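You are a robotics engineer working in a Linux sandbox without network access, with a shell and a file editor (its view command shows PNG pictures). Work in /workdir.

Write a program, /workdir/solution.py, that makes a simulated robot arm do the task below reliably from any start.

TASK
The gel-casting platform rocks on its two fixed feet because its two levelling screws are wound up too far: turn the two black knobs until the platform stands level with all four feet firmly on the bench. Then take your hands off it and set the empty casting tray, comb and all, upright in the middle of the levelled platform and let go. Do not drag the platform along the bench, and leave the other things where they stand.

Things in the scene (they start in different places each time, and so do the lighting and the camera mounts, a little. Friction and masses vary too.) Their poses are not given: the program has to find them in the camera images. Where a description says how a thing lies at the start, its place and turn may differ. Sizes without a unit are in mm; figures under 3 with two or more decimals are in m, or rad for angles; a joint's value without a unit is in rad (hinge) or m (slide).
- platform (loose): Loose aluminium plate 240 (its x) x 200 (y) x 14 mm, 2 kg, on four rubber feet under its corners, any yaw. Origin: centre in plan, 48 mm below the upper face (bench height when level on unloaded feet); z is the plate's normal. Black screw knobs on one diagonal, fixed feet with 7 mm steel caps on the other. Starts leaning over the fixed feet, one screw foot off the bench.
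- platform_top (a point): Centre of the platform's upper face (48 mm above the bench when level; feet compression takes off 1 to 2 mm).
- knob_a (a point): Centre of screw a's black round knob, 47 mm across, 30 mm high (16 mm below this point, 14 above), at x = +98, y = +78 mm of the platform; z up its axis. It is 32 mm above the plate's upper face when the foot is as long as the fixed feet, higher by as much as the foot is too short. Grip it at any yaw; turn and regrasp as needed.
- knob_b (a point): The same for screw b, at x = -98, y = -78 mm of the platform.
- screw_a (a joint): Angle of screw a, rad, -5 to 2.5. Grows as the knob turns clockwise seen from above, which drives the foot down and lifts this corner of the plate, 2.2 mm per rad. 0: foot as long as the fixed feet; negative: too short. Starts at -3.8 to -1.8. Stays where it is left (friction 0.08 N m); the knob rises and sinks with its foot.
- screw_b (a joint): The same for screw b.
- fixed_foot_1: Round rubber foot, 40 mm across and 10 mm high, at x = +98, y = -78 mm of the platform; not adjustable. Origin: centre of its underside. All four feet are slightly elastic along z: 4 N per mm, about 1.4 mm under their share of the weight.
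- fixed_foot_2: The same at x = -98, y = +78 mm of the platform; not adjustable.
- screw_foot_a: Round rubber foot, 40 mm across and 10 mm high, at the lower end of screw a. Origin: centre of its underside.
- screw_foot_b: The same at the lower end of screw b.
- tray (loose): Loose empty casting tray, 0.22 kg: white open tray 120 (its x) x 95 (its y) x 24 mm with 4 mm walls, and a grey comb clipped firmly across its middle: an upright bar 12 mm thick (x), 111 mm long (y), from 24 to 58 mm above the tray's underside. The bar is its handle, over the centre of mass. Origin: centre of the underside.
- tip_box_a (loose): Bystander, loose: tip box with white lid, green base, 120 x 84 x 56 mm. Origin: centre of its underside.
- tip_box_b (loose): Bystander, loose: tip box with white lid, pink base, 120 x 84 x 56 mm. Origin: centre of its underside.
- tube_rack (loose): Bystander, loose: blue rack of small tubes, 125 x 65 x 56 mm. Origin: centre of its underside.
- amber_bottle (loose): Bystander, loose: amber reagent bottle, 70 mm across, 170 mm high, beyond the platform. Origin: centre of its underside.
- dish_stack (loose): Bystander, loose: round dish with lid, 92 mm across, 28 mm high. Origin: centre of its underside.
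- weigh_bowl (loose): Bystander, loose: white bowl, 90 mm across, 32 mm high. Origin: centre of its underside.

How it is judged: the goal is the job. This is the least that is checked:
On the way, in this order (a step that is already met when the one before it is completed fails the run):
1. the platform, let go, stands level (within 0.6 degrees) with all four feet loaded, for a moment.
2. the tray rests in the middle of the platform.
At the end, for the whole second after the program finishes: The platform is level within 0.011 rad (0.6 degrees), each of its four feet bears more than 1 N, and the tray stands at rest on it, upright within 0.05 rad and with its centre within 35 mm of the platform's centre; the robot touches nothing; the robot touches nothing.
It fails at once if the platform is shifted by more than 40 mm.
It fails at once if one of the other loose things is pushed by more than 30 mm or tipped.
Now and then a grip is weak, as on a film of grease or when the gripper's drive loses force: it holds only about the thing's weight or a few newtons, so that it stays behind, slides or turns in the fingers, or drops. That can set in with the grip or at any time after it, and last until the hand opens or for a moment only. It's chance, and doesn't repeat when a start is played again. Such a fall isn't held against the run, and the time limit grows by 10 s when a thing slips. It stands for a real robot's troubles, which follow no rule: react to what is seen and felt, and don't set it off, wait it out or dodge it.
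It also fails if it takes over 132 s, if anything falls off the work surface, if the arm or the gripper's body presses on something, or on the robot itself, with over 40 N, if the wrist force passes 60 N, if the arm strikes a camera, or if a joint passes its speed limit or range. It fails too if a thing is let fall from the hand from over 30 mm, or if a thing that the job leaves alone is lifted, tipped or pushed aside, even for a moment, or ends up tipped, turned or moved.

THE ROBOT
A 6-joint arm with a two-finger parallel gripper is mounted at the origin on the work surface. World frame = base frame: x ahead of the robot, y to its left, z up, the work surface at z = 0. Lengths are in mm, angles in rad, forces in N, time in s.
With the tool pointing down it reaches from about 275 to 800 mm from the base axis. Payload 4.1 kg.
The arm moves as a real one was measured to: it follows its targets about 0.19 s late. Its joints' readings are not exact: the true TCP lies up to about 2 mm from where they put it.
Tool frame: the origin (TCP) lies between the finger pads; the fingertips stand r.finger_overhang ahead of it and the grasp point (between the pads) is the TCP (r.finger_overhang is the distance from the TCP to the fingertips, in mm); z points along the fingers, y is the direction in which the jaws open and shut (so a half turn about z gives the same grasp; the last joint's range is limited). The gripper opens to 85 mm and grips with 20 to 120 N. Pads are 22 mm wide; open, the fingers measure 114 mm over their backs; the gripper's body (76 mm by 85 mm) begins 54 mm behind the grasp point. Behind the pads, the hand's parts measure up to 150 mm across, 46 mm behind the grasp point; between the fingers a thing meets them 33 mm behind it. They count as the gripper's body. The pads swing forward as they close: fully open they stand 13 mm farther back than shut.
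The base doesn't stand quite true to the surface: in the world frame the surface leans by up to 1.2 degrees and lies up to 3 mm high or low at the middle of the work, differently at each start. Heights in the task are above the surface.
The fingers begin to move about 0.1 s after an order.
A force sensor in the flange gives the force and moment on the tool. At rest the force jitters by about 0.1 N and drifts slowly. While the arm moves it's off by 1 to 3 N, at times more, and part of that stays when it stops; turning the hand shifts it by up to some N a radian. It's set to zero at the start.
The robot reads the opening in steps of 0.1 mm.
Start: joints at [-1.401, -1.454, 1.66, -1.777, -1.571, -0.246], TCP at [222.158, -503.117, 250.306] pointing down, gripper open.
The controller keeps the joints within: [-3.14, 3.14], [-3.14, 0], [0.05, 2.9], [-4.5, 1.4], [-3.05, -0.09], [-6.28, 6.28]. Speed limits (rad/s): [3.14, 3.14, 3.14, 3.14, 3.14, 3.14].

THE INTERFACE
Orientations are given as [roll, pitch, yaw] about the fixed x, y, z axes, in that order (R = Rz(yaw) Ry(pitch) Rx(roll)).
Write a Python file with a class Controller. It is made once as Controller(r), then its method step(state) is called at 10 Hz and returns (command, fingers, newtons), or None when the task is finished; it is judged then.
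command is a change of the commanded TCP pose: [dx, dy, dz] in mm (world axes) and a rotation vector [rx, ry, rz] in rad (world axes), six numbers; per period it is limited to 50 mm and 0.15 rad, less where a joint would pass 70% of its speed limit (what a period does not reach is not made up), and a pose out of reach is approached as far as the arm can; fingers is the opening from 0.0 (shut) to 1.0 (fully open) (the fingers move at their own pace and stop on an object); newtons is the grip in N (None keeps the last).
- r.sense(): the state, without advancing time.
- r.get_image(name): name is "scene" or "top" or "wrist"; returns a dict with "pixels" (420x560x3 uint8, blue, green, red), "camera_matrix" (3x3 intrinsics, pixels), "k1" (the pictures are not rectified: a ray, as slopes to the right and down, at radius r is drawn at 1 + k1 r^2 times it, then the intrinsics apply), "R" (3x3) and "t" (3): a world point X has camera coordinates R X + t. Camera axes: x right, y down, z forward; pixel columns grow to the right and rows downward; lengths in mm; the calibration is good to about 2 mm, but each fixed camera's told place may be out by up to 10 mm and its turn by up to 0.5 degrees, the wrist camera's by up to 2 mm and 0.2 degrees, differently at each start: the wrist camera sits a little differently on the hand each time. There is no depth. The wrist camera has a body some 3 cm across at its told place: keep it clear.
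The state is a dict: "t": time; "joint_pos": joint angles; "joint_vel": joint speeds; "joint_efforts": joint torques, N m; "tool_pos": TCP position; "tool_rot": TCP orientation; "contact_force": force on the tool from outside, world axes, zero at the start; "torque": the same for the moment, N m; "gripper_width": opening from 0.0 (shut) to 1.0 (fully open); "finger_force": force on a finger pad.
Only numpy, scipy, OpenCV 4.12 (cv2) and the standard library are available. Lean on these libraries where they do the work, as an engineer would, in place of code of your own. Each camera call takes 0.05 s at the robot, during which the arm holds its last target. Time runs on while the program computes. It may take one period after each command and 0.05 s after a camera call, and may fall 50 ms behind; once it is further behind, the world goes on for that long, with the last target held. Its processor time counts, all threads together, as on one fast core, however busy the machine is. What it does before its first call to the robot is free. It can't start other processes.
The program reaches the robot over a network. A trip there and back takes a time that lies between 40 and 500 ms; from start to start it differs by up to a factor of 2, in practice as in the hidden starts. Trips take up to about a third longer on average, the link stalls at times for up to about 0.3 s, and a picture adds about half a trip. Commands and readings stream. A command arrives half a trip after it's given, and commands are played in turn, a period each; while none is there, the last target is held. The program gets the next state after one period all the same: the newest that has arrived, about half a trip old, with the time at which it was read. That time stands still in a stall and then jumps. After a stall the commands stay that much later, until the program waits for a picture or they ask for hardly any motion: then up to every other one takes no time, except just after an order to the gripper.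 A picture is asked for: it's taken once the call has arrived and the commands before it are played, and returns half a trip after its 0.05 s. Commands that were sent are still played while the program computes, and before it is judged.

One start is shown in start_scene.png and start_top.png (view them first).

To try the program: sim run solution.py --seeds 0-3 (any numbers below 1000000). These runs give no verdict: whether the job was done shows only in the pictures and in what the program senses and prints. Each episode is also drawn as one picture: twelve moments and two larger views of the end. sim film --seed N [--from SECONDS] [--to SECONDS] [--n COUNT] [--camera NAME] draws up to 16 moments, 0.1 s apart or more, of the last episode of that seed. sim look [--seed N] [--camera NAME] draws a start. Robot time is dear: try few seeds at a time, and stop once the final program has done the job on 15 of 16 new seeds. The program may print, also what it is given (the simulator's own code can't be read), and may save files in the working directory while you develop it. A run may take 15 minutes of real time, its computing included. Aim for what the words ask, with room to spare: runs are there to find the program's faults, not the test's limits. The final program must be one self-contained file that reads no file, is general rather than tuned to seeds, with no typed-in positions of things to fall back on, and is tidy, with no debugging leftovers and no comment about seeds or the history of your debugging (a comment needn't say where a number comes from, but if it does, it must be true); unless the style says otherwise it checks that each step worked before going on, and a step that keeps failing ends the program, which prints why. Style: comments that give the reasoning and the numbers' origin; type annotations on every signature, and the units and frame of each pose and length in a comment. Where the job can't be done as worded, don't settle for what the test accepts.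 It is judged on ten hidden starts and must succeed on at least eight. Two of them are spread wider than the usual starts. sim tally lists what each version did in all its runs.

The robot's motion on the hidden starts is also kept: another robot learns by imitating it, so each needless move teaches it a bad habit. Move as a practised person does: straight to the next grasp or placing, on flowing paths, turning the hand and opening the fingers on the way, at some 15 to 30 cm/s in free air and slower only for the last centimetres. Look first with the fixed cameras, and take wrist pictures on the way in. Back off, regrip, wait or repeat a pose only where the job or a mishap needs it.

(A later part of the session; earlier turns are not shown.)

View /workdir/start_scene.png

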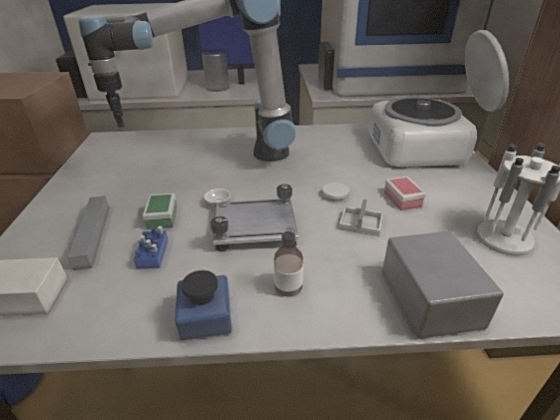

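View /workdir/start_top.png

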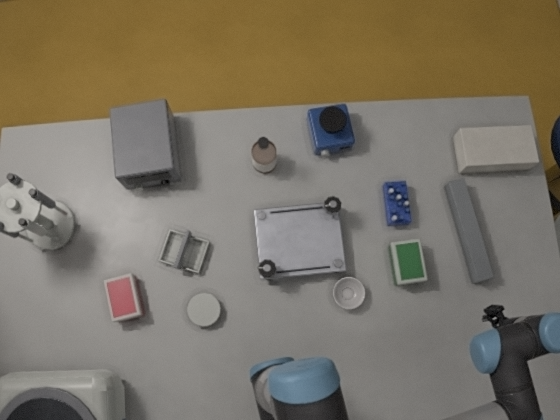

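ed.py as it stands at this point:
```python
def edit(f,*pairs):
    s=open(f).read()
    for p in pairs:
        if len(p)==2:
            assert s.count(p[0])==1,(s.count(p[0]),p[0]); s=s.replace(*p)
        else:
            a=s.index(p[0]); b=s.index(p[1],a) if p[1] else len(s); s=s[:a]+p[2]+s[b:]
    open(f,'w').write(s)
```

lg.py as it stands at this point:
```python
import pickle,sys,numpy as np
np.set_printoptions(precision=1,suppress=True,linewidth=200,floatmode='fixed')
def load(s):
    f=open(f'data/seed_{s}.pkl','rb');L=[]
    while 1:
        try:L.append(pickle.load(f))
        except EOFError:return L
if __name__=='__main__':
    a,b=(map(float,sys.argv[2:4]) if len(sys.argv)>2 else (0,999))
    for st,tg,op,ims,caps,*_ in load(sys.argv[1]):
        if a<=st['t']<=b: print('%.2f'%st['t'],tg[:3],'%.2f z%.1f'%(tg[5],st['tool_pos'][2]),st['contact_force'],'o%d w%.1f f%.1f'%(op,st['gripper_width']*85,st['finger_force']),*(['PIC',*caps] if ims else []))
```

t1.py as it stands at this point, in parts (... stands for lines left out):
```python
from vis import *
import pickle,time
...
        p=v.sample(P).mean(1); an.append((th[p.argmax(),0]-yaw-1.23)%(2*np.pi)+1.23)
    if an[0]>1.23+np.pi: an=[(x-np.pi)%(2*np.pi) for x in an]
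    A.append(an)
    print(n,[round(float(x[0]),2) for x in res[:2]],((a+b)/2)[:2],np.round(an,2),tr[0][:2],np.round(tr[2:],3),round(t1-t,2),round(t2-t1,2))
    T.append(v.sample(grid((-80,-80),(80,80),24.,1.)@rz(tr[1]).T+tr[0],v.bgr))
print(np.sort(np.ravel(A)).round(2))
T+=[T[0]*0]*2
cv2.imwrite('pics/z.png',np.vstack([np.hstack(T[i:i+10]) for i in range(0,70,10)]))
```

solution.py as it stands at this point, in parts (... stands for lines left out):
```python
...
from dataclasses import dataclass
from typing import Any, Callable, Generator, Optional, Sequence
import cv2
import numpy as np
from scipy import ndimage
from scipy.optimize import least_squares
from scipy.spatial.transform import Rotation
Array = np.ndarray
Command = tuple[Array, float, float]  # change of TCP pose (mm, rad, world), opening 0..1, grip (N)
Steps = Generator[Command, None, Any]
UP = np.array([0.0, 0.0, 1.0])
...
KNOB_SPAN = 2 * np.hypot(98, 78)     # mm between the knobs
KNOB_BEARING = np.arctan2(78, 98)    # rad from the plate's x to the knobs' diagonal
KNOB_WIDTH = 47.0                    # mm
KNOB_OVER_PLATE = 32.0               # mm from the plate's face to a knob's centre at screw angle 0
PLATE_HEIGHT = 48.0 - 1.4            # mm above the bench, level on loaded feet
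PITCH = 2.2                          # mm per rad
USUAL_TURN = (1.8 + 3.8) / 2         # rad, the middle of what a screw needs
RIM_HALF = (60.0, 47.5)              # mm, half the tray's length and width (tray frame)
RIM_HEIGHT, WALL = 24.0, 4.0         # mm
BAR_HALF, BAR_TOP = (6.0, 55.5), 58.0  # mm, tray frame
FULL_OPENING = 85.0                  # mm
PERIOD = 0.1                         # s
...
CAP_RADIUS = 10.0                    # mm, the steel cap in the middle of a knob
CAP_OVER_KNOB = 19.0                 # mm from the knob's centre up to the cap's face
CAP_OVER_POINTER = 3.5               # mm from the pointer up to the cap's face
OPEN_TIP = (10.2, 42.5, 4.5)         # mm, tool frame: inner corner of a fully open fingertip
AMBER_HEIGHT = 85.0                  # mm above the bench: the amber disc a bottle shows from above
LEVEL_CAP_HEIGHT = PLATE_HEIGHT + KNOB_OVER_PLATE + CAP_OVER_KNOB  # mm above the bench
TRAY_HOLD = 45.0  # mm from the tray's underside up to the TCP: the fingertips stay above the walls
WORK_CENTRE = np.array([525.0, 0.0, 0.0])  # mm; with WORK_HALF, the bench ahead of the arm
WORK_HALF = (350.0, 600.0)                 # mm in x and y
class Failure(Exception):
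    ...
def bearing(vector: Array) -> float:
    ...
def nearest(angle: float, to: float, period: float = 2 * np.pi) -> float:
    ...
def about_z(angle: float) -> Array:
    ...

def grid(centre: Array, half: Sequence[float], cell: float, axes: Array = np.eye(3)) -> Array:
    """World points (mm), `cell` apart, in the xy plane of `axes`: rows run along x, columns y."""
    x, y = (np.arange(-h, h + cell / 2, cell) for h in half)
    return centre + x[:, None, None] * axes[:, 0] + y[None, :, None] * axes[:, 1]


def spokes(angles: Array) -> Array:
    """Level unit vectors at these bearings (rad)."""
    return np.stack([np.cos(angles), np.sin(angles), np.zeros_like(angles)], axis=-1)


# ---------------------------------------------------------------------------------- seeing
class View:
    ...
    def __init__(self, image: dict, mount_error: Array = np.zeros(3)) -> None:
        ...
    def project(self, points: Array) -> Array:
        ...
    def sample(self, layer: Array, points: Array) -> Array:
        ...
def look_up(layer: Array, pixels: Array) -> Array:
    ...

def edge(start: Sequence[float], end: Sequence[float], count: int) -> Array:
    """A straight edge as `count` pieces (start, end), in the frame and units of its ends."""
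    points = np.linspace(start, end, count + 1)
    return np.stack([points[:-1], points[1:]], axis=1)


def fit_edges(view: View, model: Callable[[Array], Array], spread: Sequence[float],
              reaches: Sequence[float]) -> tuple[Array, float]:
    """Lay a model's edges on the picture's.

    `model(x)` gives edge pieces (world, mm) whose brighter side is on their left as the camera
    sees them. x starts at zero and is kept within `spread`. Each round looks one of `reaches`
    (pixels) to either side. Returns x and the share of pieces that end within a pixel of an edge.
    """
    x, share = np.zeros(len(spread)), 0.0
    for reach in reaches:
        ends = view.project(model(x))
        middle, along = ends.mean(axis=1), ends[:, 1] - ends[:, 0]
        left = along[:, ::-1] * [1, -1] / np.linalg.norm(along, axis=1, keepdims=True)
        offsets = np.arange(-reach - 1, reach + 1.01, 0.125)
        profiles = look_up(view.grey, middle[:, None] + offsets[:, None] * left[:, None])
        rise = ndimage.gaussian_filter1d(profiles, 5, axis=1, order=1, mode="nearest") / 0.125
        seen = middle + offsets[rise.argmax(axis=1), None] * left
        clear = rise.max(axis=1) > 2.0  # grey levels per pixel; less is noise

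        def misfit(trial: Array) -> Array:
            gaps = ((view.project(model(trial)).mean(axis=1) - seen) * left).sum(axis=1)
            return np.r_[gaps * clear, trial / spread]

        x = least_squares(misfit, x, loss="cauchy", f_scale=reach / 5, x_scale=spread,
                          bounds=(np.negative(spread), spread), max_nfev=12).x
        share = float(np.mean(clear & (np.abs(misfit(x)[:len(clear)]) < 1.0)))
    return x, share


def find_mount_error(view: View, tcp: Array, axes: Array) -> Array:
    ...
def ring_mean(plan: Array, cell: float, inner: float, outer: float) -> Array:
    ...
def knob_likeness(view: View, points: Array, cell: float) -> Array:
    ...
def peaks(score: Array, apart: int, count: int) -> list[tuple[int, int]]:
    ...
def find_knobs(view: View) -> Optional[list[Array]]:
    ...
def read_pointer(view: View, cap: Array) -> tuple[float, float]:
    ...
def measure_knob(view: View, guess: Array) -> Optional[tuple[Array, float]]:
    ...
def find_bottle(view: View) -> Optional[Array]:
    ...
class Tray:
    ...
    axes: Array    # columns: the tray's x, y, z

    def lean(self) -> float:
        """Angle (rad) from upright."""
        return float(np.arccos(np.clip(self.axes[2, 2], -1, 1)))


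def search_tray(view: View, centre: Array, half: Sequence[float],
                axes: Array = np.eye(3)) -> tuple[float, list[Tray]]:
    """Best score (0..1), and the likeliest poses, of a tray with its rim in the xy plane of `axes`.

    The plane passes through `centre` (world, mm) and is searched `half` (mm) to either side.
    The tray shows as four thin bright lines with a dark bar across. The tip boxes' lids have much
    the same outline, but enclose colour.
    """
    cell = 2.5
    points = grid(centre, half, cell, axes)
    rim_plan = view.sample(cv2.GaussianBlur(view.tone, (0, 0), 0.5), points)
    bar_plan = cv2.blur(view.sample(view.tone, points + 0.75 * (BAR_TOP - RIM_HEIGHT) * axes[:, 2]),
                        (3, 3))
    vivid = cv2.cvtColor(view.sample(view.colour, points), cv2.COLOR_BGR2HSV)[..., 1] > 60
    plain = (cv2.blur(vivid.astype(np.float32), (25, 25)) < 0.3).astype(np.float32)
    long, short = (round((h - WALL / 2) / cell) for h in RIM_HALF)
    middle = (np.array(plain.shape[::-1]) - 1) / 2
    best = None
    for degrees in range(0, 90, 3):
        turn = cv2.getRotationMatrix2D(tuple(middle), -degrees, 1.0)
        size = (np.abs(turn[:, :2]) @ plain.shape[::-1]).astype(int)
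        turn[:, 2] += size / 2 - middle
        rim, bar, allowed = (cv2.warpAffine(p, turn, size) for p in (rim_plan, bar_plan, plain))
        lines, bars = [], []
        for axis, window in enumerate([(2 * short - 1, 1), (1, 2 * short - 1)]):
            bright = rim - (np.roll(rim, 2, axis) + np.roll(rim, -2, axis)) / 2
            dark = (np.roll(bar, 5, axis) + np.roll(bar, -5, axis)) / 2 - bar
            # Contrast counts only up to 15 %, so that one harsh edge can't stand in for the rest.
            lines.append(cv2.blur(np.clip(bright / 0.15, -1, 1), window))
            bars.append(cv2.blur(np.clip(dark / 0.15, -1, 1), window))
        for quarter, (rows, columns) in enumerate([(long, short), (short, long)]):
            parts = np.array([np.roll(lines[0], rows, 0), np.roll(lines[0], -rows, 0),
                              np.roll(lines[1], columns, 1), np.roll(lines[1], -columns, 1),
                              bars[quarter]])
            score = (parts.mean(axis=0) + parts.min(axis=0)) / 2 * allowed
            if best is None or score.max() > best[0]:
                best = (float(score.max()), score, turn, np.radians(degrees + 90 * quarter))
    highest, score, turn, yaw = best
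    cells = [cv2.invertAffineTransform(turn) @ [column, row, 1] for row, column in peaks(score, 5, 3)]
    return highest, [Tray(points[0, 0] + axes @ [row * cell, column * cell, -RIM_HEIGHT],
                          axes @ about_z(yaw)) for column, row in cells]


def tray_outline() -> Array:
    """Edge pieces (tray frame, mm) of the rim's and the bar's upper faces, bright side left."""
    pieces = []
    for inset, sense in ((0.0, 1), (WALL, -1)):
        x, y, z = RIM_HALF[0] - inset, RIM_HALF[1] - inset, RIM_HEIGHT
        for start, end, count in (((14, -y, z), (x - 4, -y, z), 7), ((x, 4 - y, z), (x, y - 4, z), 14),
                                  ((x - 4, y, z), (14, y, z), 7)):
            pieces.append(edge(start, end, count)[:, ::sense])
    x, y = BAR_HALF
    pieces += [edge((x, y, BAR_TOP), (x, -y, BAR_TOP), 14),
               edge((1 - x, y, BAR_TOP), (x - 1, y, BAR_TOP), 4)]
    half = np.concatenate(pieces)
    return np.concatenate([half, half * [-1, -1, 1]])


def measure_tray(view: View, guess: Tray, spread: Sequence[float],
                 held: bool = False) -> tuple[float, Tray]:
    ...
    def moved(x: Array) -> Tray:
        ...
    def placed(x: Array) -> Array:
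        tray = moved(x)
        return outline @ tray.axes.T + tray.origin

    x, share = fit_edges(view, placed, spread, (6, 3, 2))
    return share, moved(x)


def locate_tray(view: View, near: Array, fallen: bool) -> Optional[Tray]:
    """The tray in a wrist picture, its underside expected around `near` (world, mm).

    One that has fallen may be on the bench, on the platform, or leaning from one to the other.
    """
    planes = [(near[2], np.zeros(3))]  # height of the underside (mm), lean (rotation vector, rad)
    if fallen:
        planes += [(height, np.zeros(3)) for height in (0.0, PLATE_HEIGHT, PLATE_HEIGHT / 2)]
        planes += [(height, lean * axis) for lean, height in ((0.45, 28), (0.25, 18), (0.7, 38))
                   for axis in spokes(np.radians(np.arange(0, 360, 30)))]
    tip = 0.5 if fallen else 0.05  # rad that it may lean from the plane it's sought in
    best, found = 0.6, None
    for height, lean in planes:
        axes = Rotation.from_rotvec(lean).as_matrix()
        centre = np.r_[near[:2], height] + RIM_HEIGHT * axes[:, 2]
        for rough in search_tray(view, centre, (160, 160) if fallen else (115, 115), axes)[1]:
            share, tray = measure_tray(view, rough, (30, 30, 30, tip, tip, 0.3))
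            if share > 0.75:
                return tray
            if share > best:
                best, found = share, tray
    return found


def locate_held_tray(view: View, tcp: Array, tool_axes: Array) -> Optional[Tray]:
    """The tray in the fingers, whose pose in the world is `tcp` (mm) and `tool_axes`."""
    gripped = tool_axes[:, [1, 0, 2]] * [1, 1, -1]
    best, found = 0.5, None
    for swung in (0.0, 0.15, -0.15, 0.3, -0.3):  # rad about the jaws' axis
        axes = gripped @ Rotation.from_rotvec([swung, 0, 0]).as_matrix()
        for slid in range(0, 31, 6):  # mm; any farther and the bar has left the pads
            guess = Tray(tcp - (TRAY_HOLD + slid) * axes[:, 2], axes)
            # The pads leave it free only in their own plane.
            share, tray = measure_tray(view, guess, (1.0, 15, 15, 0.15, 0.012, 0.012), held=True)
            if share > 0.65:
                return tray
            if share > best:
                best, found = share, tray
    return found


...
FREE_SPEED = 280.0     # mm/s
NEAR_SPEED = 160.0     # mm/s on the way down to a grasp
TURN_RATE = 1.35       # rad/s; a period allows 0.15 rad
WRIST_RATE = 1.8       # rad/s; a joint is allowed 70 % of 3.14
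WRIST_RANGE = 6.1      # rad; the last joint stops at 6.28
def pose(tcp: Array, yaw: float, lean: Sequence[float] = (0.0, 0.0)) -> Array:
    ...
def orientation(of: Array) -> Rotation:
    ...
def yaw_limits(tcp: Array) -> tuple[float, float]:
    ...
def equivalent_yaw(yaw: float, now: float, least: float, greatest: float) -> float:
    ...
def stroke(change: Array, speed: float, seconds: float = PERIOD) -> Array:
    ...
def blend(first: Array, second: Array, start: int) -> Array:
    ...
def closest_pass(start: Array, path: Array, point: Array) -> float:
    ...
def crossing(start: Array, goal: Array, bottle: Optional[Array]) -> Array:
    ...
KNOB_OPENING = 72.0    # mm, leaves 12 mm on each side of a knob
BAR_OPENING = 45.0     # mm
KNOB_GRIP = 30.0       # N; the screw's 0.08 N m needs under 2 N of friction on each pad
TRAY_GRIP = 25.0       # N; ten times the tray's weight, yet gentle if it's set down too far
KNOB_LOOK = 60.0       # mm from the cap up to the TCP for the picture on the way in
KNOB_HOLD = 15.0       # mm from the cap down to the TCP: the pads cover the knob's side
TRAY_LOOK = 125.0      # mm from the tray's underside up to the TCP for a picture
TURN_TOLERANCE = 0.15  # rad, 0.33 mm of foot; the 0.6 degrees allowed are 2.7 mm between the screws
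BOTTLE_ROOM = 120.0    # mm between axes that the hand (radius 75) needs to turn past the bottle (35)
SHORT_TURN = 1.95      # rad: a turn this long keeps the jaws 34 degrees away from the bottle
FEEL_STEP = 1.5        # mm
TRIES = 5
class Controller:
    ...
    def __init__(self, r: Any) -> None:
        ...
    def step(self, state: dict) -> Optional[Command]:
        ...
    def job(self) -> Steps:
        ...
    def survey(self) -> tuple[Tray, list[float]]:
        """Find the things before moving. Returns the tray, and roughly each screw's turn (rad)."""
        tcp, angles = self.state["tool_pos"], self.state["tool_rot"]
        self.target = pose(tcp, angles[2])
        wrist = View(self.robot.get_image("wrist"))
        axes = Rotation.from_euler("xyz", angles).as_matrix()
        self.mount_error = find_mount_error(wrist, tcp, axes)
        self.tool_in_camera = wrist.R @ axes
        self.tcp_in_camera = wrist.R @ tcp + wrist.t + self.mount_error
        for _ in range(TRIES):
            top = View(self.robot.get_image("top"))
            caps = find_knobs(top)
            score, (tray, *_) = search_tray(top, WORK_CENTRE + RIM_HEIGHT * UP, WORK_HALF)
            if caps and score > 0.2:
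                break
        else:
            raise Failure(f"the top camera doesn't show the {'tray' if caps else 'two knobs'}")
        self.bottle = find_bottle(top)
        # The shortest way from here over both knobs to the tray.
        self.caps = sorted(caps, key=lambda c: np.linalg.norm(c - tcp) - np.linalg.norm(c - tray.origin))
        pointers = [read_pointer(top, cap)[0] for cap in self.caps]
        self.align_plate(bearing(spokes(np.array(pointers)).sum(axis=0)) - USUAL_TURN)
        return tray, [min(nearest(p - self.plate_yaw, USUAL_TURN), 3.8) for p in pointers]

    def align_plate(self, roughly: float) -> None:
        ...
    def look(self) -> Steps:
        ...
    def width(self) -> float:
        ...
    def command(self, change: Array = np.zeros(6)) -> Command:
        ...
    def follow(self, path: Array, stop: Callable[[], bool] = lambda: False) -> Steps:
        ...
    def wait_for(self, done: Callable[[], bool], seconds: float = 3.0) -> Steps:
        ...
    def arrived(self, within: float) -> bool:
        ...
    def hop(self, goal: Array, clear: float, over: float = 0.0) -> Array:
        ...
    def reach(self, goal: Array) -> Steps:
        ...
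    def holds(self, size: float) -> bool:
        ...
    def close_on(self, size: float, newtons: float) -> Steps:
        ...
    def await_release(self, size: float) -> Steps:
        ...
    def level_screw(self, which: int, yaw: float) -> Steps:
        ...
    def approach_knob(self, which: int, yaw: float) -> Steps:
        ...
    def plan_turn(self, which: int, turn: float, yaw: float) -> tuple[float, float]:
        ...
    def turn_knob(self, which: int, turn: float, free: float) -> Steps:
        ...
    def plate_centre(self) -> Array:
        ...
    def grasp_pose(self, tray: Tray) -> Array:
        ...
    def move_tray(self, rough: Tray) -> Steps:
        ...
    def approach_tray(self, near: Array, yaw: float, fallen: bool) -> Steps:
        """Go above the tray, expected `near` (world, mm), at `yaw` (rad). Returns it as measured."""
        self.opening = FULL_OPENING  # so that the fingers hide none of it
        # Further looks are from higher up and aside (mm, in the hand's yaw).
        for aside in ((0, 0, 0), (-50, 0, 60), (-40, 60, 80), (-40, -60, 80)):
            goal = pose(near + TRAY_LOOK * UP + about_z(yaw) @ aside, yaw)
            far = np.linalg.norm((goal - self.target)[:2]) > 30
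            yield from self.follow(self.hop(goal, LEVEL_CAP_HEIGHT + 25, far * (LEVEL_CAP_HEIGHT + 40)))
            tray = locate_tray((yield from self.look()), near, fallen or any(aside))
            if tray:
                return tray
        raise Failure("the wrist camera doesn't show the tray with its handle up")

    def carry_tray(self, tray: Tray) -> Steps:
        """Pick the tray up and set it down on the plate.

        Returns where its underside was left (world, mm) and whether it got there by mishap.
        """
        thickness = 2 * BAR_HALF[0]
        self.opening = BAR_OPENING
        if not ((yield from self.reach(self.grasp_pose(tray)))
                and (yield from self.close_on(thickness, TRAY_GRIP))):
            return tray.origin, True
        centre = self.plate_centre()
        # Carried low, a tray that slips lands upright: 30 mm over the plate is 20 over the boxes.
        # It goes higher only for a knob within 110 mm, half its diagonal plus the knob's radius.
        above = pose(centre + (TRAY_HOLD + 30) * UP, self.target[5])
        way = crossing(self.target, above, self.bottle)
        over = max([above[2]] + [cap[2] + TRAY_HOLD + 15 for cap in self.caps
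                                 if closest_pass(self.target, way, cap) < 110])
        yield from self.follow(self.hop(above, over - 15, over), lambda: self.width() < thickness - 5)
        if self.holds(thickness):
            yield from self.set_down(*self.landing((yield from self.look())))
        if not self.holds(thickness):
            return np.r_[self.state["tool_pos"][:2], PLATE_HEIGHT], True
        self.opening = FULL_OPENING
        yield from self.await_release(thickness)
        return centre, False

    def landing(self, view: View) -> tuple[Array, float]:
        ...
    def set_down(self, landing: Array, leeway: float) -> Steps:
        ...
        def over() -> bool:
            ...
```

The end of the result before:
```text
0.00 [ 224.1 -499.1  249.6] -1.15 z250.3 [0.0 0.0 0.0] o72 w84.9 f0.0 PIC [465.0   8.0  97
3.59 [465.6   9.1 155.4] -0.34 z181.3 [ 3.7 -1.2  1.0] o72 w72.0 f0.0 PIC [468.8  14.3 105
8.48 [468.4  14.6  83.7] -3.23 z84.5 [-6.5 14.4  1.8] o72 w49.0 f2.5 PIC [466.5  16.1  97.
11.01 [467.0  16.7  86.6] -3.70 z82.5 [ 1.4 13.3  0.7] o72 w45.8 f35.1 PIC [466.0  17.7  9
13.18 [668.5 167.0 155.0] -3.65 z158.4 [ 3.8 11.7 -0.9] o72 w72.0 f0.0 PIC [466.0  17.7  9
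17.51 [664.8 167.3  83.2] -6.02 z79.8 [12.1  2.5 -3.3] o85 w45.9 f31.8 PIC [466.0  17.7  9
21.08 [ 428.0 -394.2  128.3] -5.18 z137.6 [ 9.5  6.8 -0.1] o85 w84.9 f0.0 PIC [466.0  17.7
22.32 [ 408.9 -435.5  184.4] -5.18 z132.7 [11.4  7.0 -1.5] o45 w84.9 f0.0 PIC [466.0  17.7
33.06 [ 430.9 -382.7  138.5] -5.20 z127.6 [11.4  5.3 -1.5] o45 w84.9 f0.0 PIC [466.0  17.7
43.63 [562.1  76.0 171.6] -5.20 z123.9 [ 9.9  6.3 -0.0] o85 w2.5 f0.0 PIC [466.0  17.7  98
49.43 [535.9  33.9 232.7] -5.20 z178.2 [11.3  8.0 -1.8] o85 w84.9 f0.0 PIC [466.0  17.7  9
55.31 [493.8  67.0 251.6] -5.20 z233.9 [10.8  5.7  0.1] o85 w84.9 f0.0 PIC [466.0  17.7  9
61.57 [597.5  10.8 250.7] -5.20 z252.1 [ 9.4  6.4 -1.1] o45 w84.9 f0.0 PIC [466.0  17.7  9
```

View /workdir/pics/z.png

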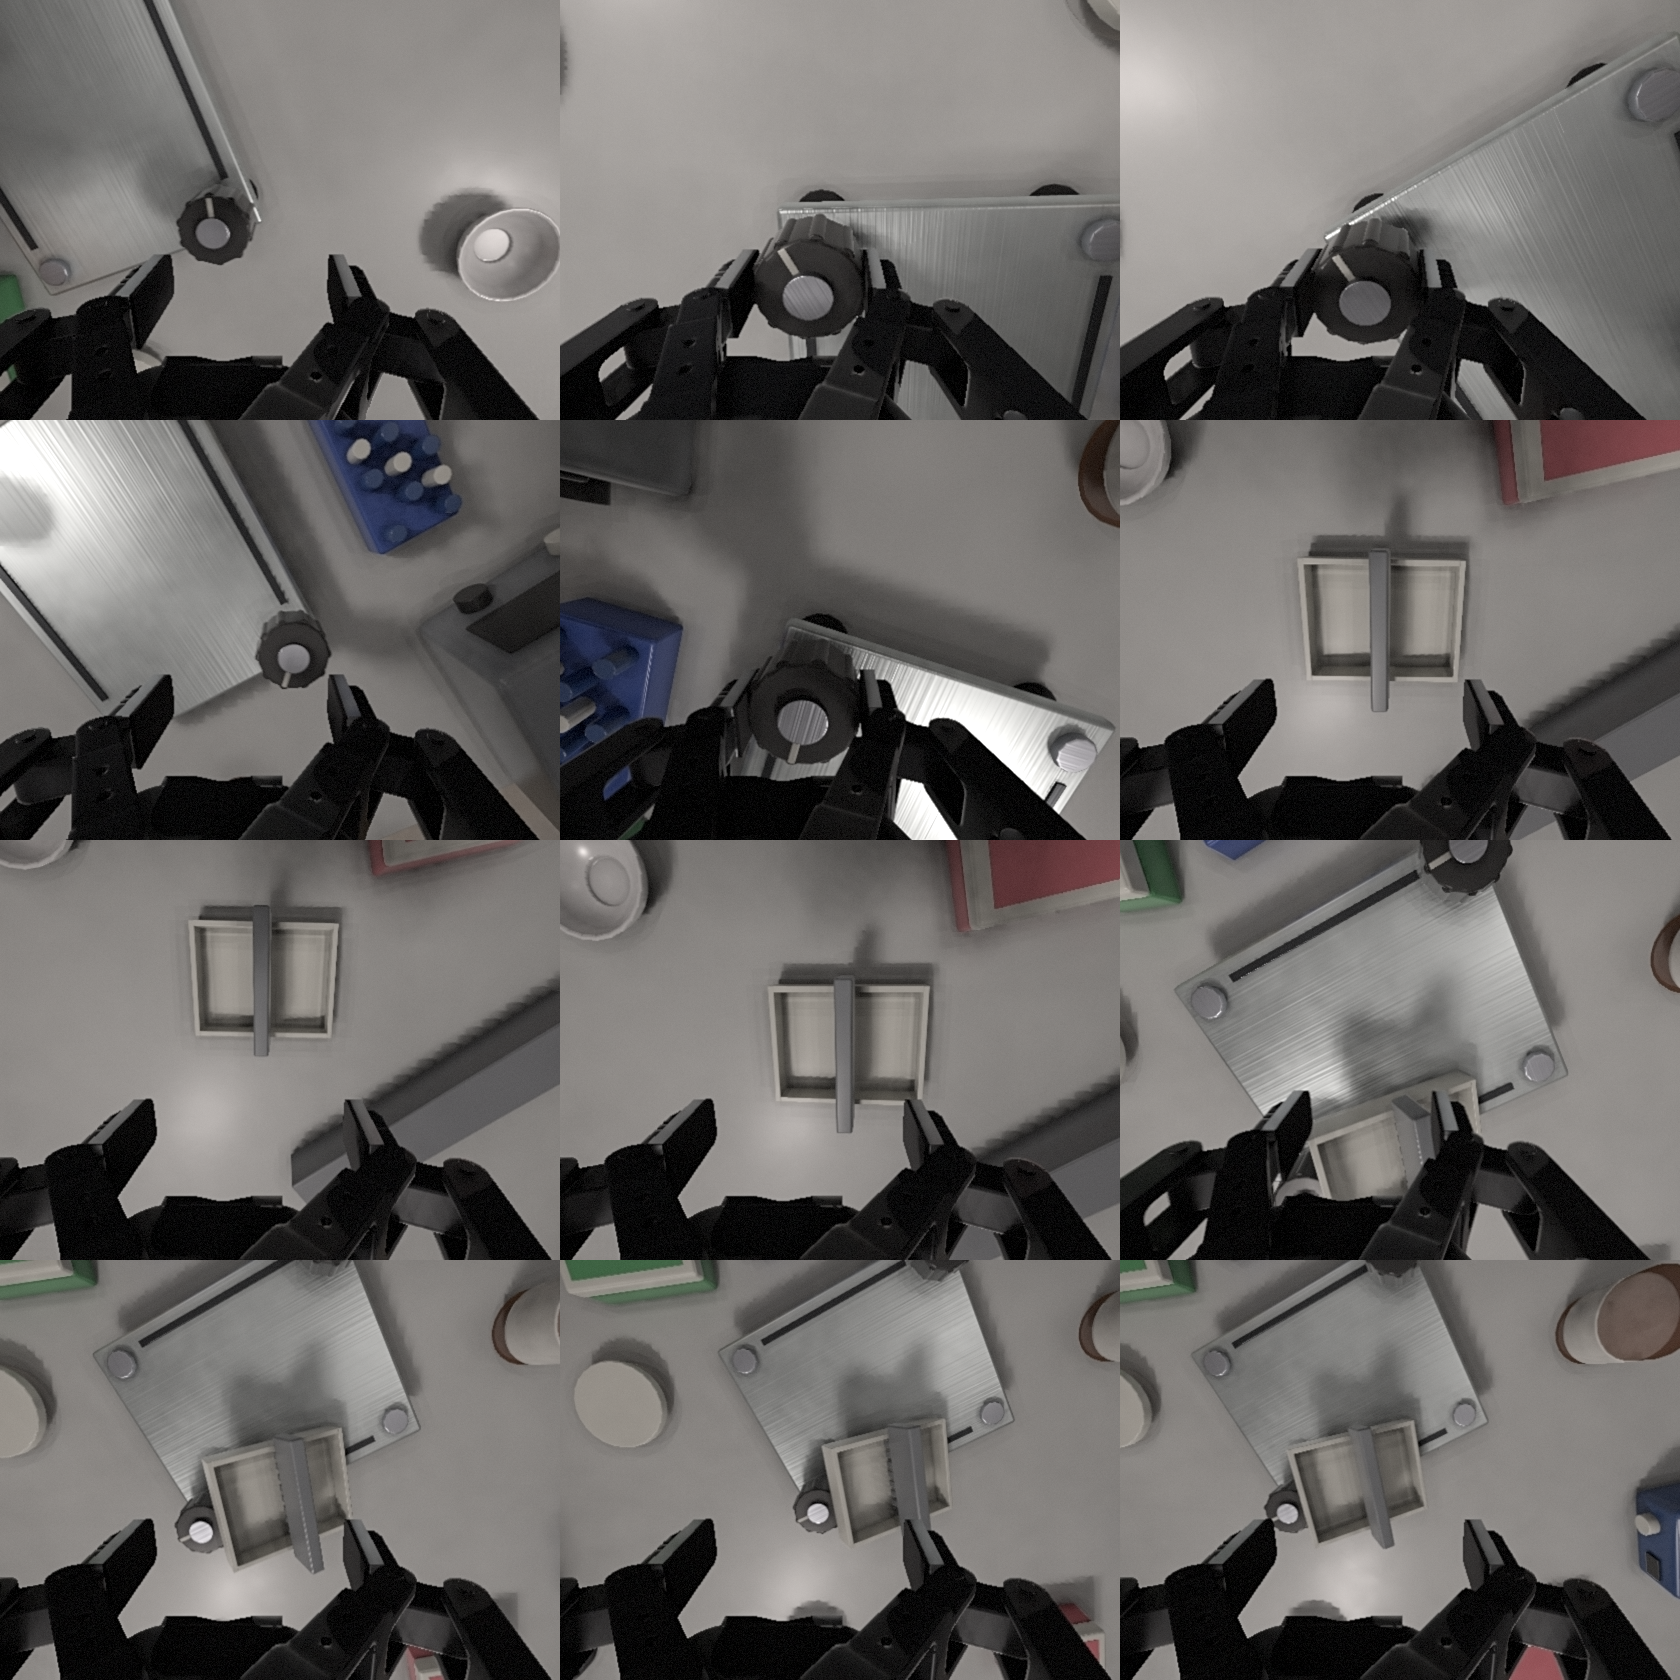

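```bash
cd /workdir; for s in 6 7 8; do cp data/seed_$s.pkl data/seed_i$s.pkl; rm data/seed_$s.pkl; done; python3 - <<'E'
from ed import edit
edit('part1.py',
("def search_tray(","    rim_plan =",'''def find_tray(view: View) -> Optional[Tray]:
    """The tray on the bench, from the top camera.

    It shows as four thin bright lines with a dark bar across. The tip boxes' lids have much the
    same outline, but enclose colour.
    """
    cell = 2.5
    points = grid(WORK_CENTRE + RIM_HEIGHT * UP, WORK_HALF, cell)
'''),
("RIM_HEIGHT) * axes[:, 2]),\n                        (3, 3))","RIM_HEIGHT) * UP), (3, 3))"),
("    best = None\n","    best, found = 0.2, None\n"),
("            score = (parts.mean","def tray_outline",'''            _, score, _, at = cv2.minMaxLoc((parts.mean(axis=0) + parts.min(axis=0)) / 2 * allowed)
            if score > best:
                column, row = cv2.invertAffineTransform(turn) @ [*at, 1]
                best, found = score, Tray(points[0, 0] + [row * cell, column * cell, -RIM_HEIGHT],
                                          about_z(np.radians(degrees + 90 * quarter)))
    return found


'''),
("def grid(","def spokes",'''def grid(centre: Array, half: Sequence[float], cell: float) -> Array:
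    """World points `cell` apart, level, `half` to either side (mm); rows go in x, columns in y."""
    x, y = np.meshgrid(*(np.arange(-h, h + cell / 2, cell) for h in half), indexing="ij")
    return centre + np.dstack([x, y, np.zeros_like(x)])


'''))
edit('part2.py',
("            caps = find_knobs(top)","                break",'''            caps, tray = find_knobs(top), find_tray(top)
            if caps and tray:
'''),
("locate_tray((yield from self.look()), near, fallen or any(aside))","locate_tray((yield from self.look()))"),
("def locate_tray(","def locate_held_tray",'''def four_sided_shapes(view: View) -> list[tuple[Array, Array]]:
    """Outlines made of four straight edges of a wrist picture, of about the rim's size.

    Each is its corners (pixels), side i running from corner i - 1 to corner i, and for each side
    whether it's brighter inside.
    """
    found = cv2.createLineSegmentDetector(quant=1.2).detect(view.grey.astype(np.uint8))[0]
    if found is None:
        return []
    ends = found.reshape(-1, 2, 2).astype(float)
    lengths = np.linalg.norm(ends[:, 1] - ends[:, 0], axis=1)
    ends = ends[np.argsort(-lengths)[:min(140, np.sum(lengths > 20))]]
    ends = np.dstack([ends, np.ones((len(ends), 2))])
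    lines = np.cross(ends[:, 1], ends[:, 0])  # as the detector orders the ends: positive is brighter
    lines /= np.linalg.norm(lines[:, :2], axis=1, keepdims=True)
    alike = np.abs(lines[:, :2] @ lines[:, :2].T)
    offset = np.einsum("ik,jek->ije", lines, ends)  # pixels from line i to the ends of edge j
    middle = offset.mean(axis=2)
    apart = (np.abs(middle) > 55) & (np.abs(middle) < 230)
    a, b = np.nonzero(np.triu((alike > 0.94) & apart & apart.T))  # pairs of opposite sides

    def inward(side: Array, other: Array) -> Array:
        return (offset[side] * np.sign(middle[side, other])[:, None, None]).min(axis=2) > -8

    across = inward(a, b) & inward(b, a) & (alike[a] < 0.5)
    spans = across[:, a] & across[:, b]
    p, q = np.nonzero(np.triu(spans & spans.T))
    sides = np.stack([a[p], a[q], b[p], b[q]], axis=1)
    corners = np.cross(lines[sides], lines[np.roll(sides, -1, axis=1)])
    return list(zip(corners[..., :2] / corners[..., 2:], middle[sides, np.roll(sides, 2, axis=1)] > 0))


def tray_guesses(view: View) -> list[Tray]:
    """Poses, handle up, in which the rim would show as one of the picture's four-sided shapes."""
    distortion = np.array([view.k1, 0, 0, 0])
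    guesses = []
    for corners, bright_inside in four_sided_shapes(view):
        sense = -np.sign(cv2.contourArea(corners.astype(np.float32), oriented=True))
        for quarter in (0, 1):
            # The rim's face is bright, so a side that is darker inside is the wall's inner edge.
            d = np.roll(RIM_HALF * 2, quarter) - WALL * ~bright_inside
            rim = np.array([[d[0], d[1], 0], [-d[2], d[1], 0], [-d[2], -d[3], 0], [d[0], -d[3], 0]])
            count, turns, shifts, errors = cv2.solvePnPGeneric(
                rim * [1, sense, 1], corners, view.intrinsics, distortion, flags=cv2.SOLVEPNP_IPPE)
            if count and errors[0, 0] < 1.5:  # pixels
                axes = view.R.T @ cv2.Rodrigues(turns[0])[0] @ about_z(quarter * np.pi / 2)
                tray = Tray(view.R.T @ (shifts[0][:, 0] - view.t) - RIM_HEIGHT * axes[:, 2], axes)
                if tray.lean() < 1.0 and -25 < tray.origin[2] < LEVEL_CAP_HEIGHT + 10:
                    guesses.append(tray)
    return guesses


def locate_tray(view: View) -> Optional[Tray]:
    """The tray in a wrist picture, wherever it stands or leans."""
    outline = tray_outline()

    def contrast(tray: Tray) -> float:
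        middle, left = across_edges(view, outline @ tray.axes.T + tray.origin)
        bright, dark = look_up(view.tone, np.array([middle + 1.5 * left, middle - 1.5 * left]))
        return float(np.clip(bright - dark, -0.08, 0.08).mean())

    fits = [measure_tray(view, guess, (30, 30, 30, 0.3, 0.3, 0.3))
            for guess in sorted(tray_guesses(view), key=contrast)[-5:]]
    share, tray = max(fits, key=lambda fit: fit[0], default=(0.0, None))
    return tray if share > 0.65 else None


'''))
edit('part1.py',
("def fit_edges(",'''def across_edges(view: View, pieces: Array) -> tuple[Array, Array]:
    """For edge pieces (world, mm): their middles (pixels) and the unit vectors to their left."""
    ends = view.project(pieces)
    along = ends[:, 1] - ends[:, 0]
    return ends.mean(axis=1), along[:, ::-1] * [1, -1] / np.linalg.norm(along, axis=1, keepdims=True)


def fit_edges('''),
("        ends = view.project(model(x))","        offsets =","        middle, left = across_edges(view, model(x))\n"))
E
cat part1.py part2.py > solution.py; cat > t8.py <<'E'
from lg import *
from solution import *
import solution,time
cv2.setNumThreads(1)
mt=measure_tray;Q=[]
def spy(*a):
    r=mt(*a);Q.append(r);return r
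solution.measure_tray=spy
O=[]
for s in sys.argv[1:]:
    L=load(s); P=[(i,l) for l in L for i in l[3]]
    for n,(i,l) in enumerate(P):
        if n<6 or abs(l[0]['gripper_width']*85-11.6)<.5 or min(np.linalg.norm((i[3][:3]-c)[:2]) for c in l[4])<25: continue
        v=View(i[1],l[5]); Q.clear(); t=time.time(); T=locate_tray(v); t=time.time()-t
        print(len(O),s,n,len(four_sided_shapes(v)),'%.2fs'%t,T and (T.origin,round(T.lean(),3)),['%.2f/%.0f'%(q,x.origin[2]) for q,x in Q])
        im=v.colour.copy()
        if T:
            for e in v.project(tray_outline()@T.axes.T+T.origin).round().astype(int).tolist(): cv2.line(im,e[0],e[1],(0,255,0))
        O.append(im[50:350,130:430])
O+=[O[0]*0]*(-len(O)%6)
cv2.imwrite('pics/z.png',np.vstack([np.hstack(O[i:i+6]) for i in range(0,len(O),6)]))
E
OMP_NUM_THREADS=1 python3 t8.py 0 1 2 3 4 5 200 206 i6 i7 i8
```

View /workdir/pics/z.png

```text
0 0 6 3600 0.76s (array([ 552.0, -396.6,   -3.2]), 0.018) ['0.95/-3', '0.95/-3', '0.95/-3', '0.95/-3', '0.95/-3']
1 0 8 18726 3.56s (array([ 531.0, -117.7,   46.0]), 0.017) ['0.49/-2', '0.79/46', '0.79/46', '0.79/46', '0.50/21']
2 1 7 5901 1.14s (array([360.5, 400.7,   1.2]), 0.021) ['0.95/1', '0.95/1', '0.95/1', '0.95/1', '0.95/1']
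3 1 9 2746 0.59s (array([501.5, 105.1,  45.7]), 0.018) ['0.93/46', '0.93/46', '0.93/46', '0.93/46', '0.93/46']
4 2 6 2775 0.61s (array([614.6, 261.1,   1.4]), 0.01) ['0.92/1', '0.92/1', '0.92/1', '0.92/1', '0.92/1']
5 2 8 10365 1.97s (array([ 535.2, -104.5,   43.3]), 0.014) ['0.88/43', '0.88/43', '0.88/43', '0.88/43', '0.88/43']
6 3 6 3428 0.72s (array([ 353.2, -238.5,   -9.2]), 0.014) ['0.85/-9', '0.84/-9', '0.85/-9', '0.85/-9', '0.84/-9']
7 3 8 4996 1.04s (array([ 547.5, -125.9,   41.5]), 0.012) ['0.84/42', '0.83/42', '0.84/42', '0.84/42', '0.84/42']
8 4 6 3035 0.65s (array([589.3, 290.7,   0.2]), 0.017) ['0.91/0', '0.91/0', '0.91/0', '0.92/0', '0.92/0']
9 4 8 2072 0.48s (array([561.2,   6.0,  47.8]), 0.021) ['0.78/48', '0.79/48', '0.79/48', '0.79/48', '0.79/48']
10 5 6 3229 0.65s (array([ 580.6, -215.2,   -5.9]), 0.02) ['0.98/-6', '0.98/-6', '0.98/-6', '0.98/-6', '0.98/-6']
11 5 8 1183 0.31s (array([548.2, 123.6,  46.4]), 0.018) ['0.93/46', '0.93/46', '0.93/46', '0.93/46', '0.93/46']
12 200 7 5073 1.02s (array([ 559.2, -384.6,    0.7]), 0.011) ['0.95/1', '0.95/1', '0.95/1', '0.95/1', '0.95/1']
13 200 9 9190 1.86s (array([577.5,  27.8,  47.3]), 0.014) ['0.89/47', '0.89/47', '0.89/47', '0.89/47', '0.89/47']
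14 206 7 2332 0.55s (array([ 619.7, -261.7,   -2.6]), 0.009) ['0.91/-3', '0.91/-3', '0.91/-3', '0.91/-3', '0.91/-3']
15 206 9 4209 0.90s (array([594.3,  15.9,  43.8]), 0.008) ['0.86/44', '0.86/44', '0.86/44', '0.86/44', '0.86/44']
16 i6 7 15043 2.93s (array([532.3, 260.7,   2.2]), 0.02) ['0.95/2', '0.95/2', '0.95/2', '0.95/2', '0.95/2']
17 i6 8 8654 1.77s (array([563.6,  31.0,  47.0]), 0.02) ['0.86/47', '0.86/47', '0.86/47', '0.86/47', '0.86/47']
18 i6 10 14123 2.75s (array([547.5, -12.5,  47.2]), 0.025) ['0.82/47', '0.82/47', '0.82/47', '0.82/47', '0.82/47']
19 i7 7 3540 0.76s (array([347.0, 341.2,   3.7]), 0.014) ['0.91/4', '0.91/4', '0.91/4', '0.91/4', '0.91/4']
20 i7 8 5992 1.28s (array([508.3,  72.5,  46.6]), 0.019) ['0.86/47', '0.86/47', '0.86/47', '0.86/47', '0.86/47']
21 i7 10 19386 3.67s (array([553.3,   3.2,  46.3]), 0.013) ['0.90/46', '0.90/46', '0.90/46', '0.90/46', '0.90/46']
22 i8 7 2828 0.61s (array([ 432.2, -382.6,   -0.1]), 0.011) ['0.97/-0', '0.97/-0', '0.97/-0', '0.97/-0', '0.97/-0']
23 i8 8 1795 0.44s (array([ 432.0, -382.7,    0.2]), 0.01) ['0.91/0', '0.91/0', '0.91/0', '0.91/0', '0.92/0']
24 i8 9 2922 0.65s (array([ 440.1, -386.6,   -0.1]), 0.011) ['0.92/-0', '0.92/-0', '0.92/-0', '0.92/-0', '0.92/-0']
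25 i8 10 242 0.11s None []
26 i8 11 2173 0.55s (array([538.3,   9.0,  69.1]), 0.43) ['0.72/69', '0.72/69', '0.72/69', '0.72/69', '0.70/69']
27 i8 12 1353 0.41s (array([538.1,  10.2,  70.5]), 0.442) ['0.55/17', '0.56/13', '0.55/17', '0.70/71', '0.55/18']
28 i8 13 1843 0.48s (array([538.6,   9.1,  68.7]), 0.437) ['0.71/69', '0.71/69', '0.72/69', '0.71/69', '0.70/69']
```

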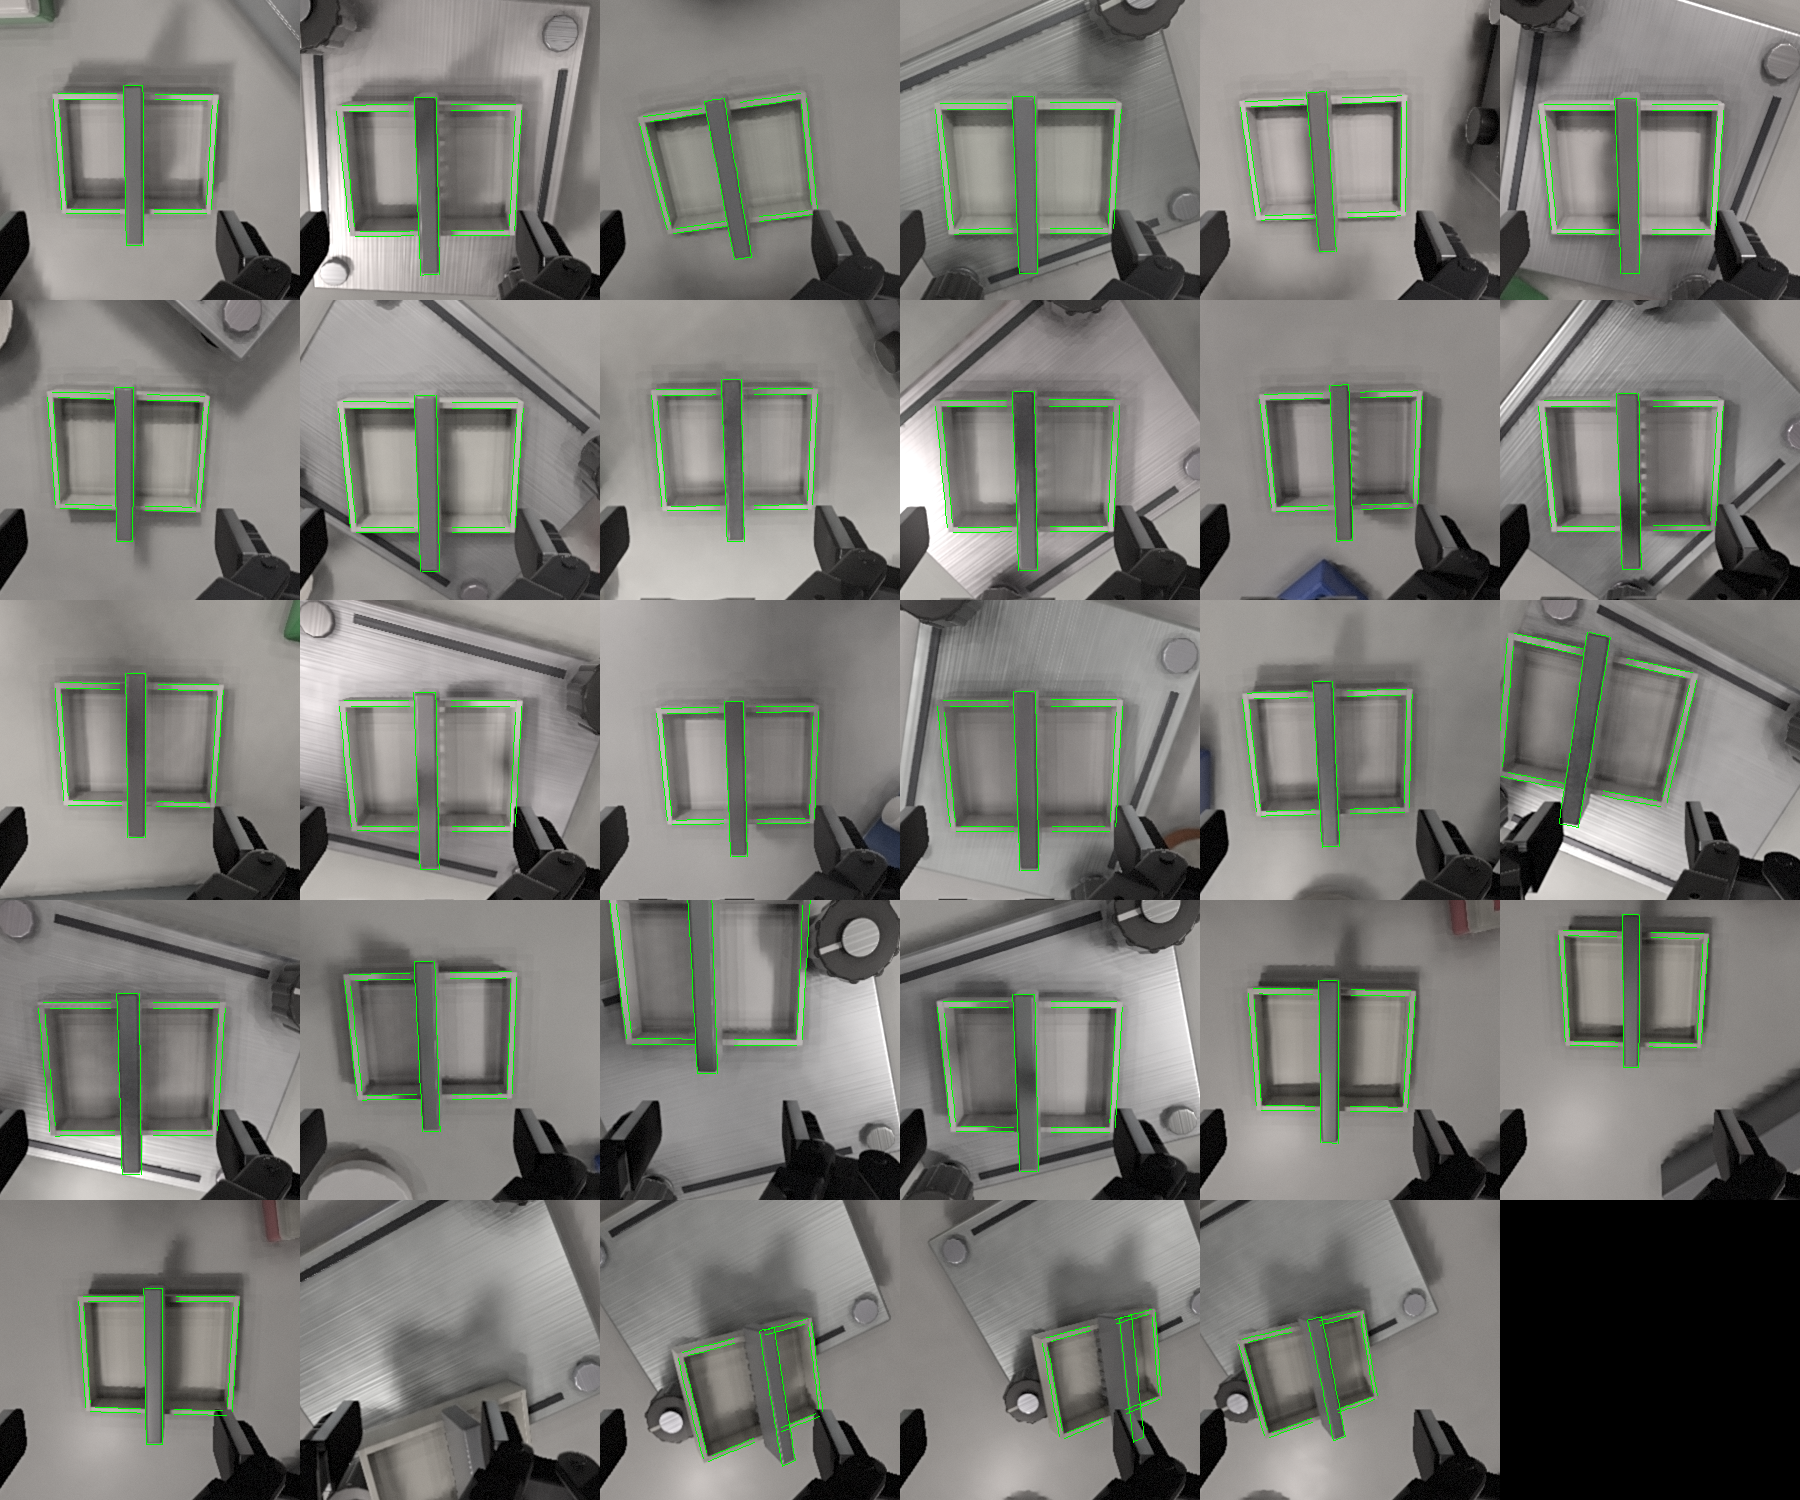

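```bash
cd /workdir; python3 - <<'E'
from ed import edit
edit('part2.py',
("    ends = ends[np.argsort(-lengths)[:min(140, np.sum(lengths > 20))]]\n    ends = np.dstack([ends, np.ones((len(ends), 2))])\n",
 "    longest = np.argsort(-lengths)[:min(140, np.sum(lengths > 20))]\n    ends, lengths = np.dstack([ends[longest], np.ones((len(longest), 2))]), lengths[longest]\n"),
("    return list(zip(corners[...","def tray_guesses",'''    corners = corners[..., :2] / corners[..., 2:]
    bright_inside = middle[sides, np.roll(sides, 2, axis=1)] > 0
    # There are thousands. Keep those that are square in space (by their vanishing points), and of
    # these the ones whose sides are best covered by the edges seen.
    planes = lines[sides] @ view.intrinsics
    directions = np.cross(planes[:, :2], planes[:, 2:])
    directions /= np.linalg.norm(directions, axis=2, keepdims=True)
    square = np.abs(directions.prod(axis=1).sum(axis=1)) < 0.04
    cover = lengths[sides] / np.linalg.norm(corners - np.roll(corners, 1, axis=1), axis=2)
    return [(corners[i], bright_inside[i]) for i in np.argsort(-cover.prod(axis=1) * square)[:count]]


'''),
("def four_sided_shapes(view: View)","def four_sided_shapes(view: View, count: int)"),
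('"""Outlines made of four straight edges of a wrist picture,','"""Up to `count` outlines made of four straight edges of a wrist picture,'),
("def tray_guesses(view: View)","def tray_guesses(view: View, shapes: int)"),
("as one of the picture's four-sided shapes.","as one of the picture's likeliest `shapes`."),
("four_sided_shapes(view):","four_sided_shapes(view, shapes):"),
("    fits = [measure_tray","def locate_held",'''    for shapes, fits, enough in ((400, 3, 0.77), (5000, 12, 0.65)):  # quick, then thorough
        share, tray = max((measure_tray(view, guess, (30, 30, 30, 0.3, 0.3, 0.3))
                           for guess in sorted(tray_guesses(view, shapes), key=contrast)[-fits:]),
                          key=lambda fit: fit[0], default=(0.0, None))
        if share > enough:
            return tray
    return None


'''),
("        # Further looks are from higher","            tray = locate_tray",'''        # A fallen tray may be farther off, or propped up high, so it's sought from higher up, as is
        # one that the first look misses. Offsets in mm, in the hand's yaw.
        for aside in ((0, 0, 0), (-45, 0, 70), (-110, 0, 110), (-60, 80, 130), (-60, -80, 130))[fallen:]:
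            goal = pose(near + TRAY_LOOK * UP + about_z(yaw) @ aside, yaw)
            clear = LEVEL_CAP_HEIGHT + (60 if fallen else 25)
            yield from self.follow(self.hop(goal, clear, clear + 15))
'''),
("        over = max([above[2]] + [cap[2] + TRAY_HOLD + 15 for cap in self.caps\n                                 if closest_pass(self.target, way, cap) < 110])\n",
 "        over = max(above[2], self.target[2] + 30 + RIM_HALF[0] * tray.lean(),\n                   *(cap[2] + TRAY_HOLD + 15 for cap in self.caps\n                     if closest_pass(self.target, way, cap) < 110))\n"))
E
cat part1.py part2.py > solution.py; sed -i 's/len(four_sided_shapes(v)),//' t8.py; OMP_NUM_THREADS=1 python3 t8.py 0 1 2 3 4 5 200 206 i6 i7 i8
python3 - <<'E'
from solution import *
from lg import *
im=load(0)[0][3][0][1]
for px in (im['pixels']*0+100,im['pixels']): print(locate_tray(View(dict(im,pixels=px))))
v=View(dict(im,pixels=im['pixels']*0+100)); print(measure_knob(v,np.array([222,-503,190.])), find_knobs(v))
E
```

```text
0 0 6 0.16s (array([ 552.0, -396.6,   -3.2]), 0.018) ['0.95/-3', '0.95/-3', '0.95/-3']
1 0 8 0.21s (array([ 531.0, -117.7,   46.0]), 0.017) ['0.79/46', '0.79/46', '0.50/21']
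2 1 7 0.14s (array([360.5, 400.7,   1.2]), 0.021) ['0.95/1', '0.95/1', '0.95/1']
3 1 9 0.15s (array([501.5, 105.1,  45.7]), 0.018) ['0.93/46', '0.93/46', '0.93/46']
4 2 6 0.15s (array([614.6, 261.1,   1.4]), 0.01) ['0.92/1', '0.92/1', '0.92/1']
5 2 8 0.16s (array([ 535.2, -104.5,   43.3]), 0.014) ['0.88/43', '0.88/43', '0.88/43']
6 3 6 0.15s (array([ 353.2, -238.5,   -9.2]), 0.014) ['0.85/-9', '0.85/-9', '0.85/-9']
7 3 8 0.16s (array([ 547.5, -125.9,   41.5]), 0.012) ['0.84/42', '0.83/42', '0.84/42']
8 4 6 0.15s (array([589.3, 290.7,   0.2]), 0.017) ['0.91/0', '0.92/0', '0.92/0']
9 4 8 0.16s (array([561.2,   6.0,  47.7]), 0.022) ['0.79/48', '0.79/48', '0.79/48']
10 5 6 0.14s (array([ 580.6, -215.2,   -5.9]), 0.02) ['0.98/-6', '0.98/-6', '0.98/-6']
11 5 8 0.15s (array([548.2, 123.6,  46.4]), 0.019) ['0.93/46', '0.93/46', '0.93/46']
12 200 7 0.15s (array([ 559.2, -384.6,    0.7]), 0.011) ['0.95/1', '0.95/1', '0.95/1']
13 200 9 0.17s (array([577.5,  27.8,  47.3]), 0.014) ['0.89/47', '0.89/47', '0.89/47']
14 206 7 0.14s (array([ 619.7, -261.7,   -2.6]), 0.009) ['0.91/-3', '0.91/-3', '0.91/-3']
15 206 9 0.16s (array([594.3,  15.9,  43.8]), 0.009) ['0.86/44', '0.86/44', '0.86/44']
16 i6 7 0.15s (array([532.3, 260.7,   2.3]), 0.02) ['0.95/2', '0.95/2', '0.95/2']
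17 i6 8 0.16s (array([563.6,  31.0,  47.0]), 0.021) ['0.86/47', '0.86/47', '0.86/47']
18 i6 10 0.17s (array([547.5, -12.5,  47.2]), 0.024) ['0.51/19', '0.82/47', '0.82/47']
19 i7 7 0.13s (array([347.0, 341.2,   3.7]), 0.014) ['0.91/4', '0.91/4', '0.91/4']
20 i7 8 0.17s (array([508.3,  72.5,  46.5]), 0.02) ['0.86/47', '0.86/47', '0.86/47']
21 i7 10 0.16s (array([553.3,   3.2,  46.3]), 0.012) ['0.90/46', '0.90/46', '0.90/46']
22 i8 7 0.13s (array([ 432.2, -382.6,   -0.1]), 0.011) ['0.97/-0', '0.97/-0', '0.97/-0']
23 i8 8 0.14s (array([ 432.0, -382.7,    0.2]), 0.01) ['0.91/0', '0.91/0', '0.92/0']
24 i8 9 0.14s (array([ 440.1, -386.6,   -0.1]), 0.011) ['0.92/-0', '0.92/-0', '0.92/-0']
25 i8 10 0.20s None []
26 i8 11 0.82s (array([538.3,   8.9,  69.0]), 0.43) ['0.72/69', '0.72/69', '0.70/69', '0.72/69', '0.72/69', '0.73/69', '0.74/69', '0.55/63', '0.56/62', '0.72/69', '0.72/69', '0.72/69', '0.72/69', '0.72/69', '0.70/69']
27 i8 12 0.70s (array([538.1,  10.2,  70.5]), 0.442) ['0.55/17', '0.70/71', '0.55/18', '0.69/72', '0.69/71', '0.55/18', '0.55/17', '0.58/13', '0.59/13', '0.59/14', '0.55/17', '0.56/13', '0.55/17', '0.70/71', '0.55/18']
28 i8 13 0.74s (array([538.6,   9.1,  68.7]), 0.437) ['0.72/69', '0.71/69', '0.70/69', '0.70/69', '0.71/69', '0.71/69', '0.72/69', '0.72/69', '0.72/69', '0.72/69', '0.71/69', '0.71/69', '0.72/69', '0.71/69', '0.70/69']
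None
None
None None
```

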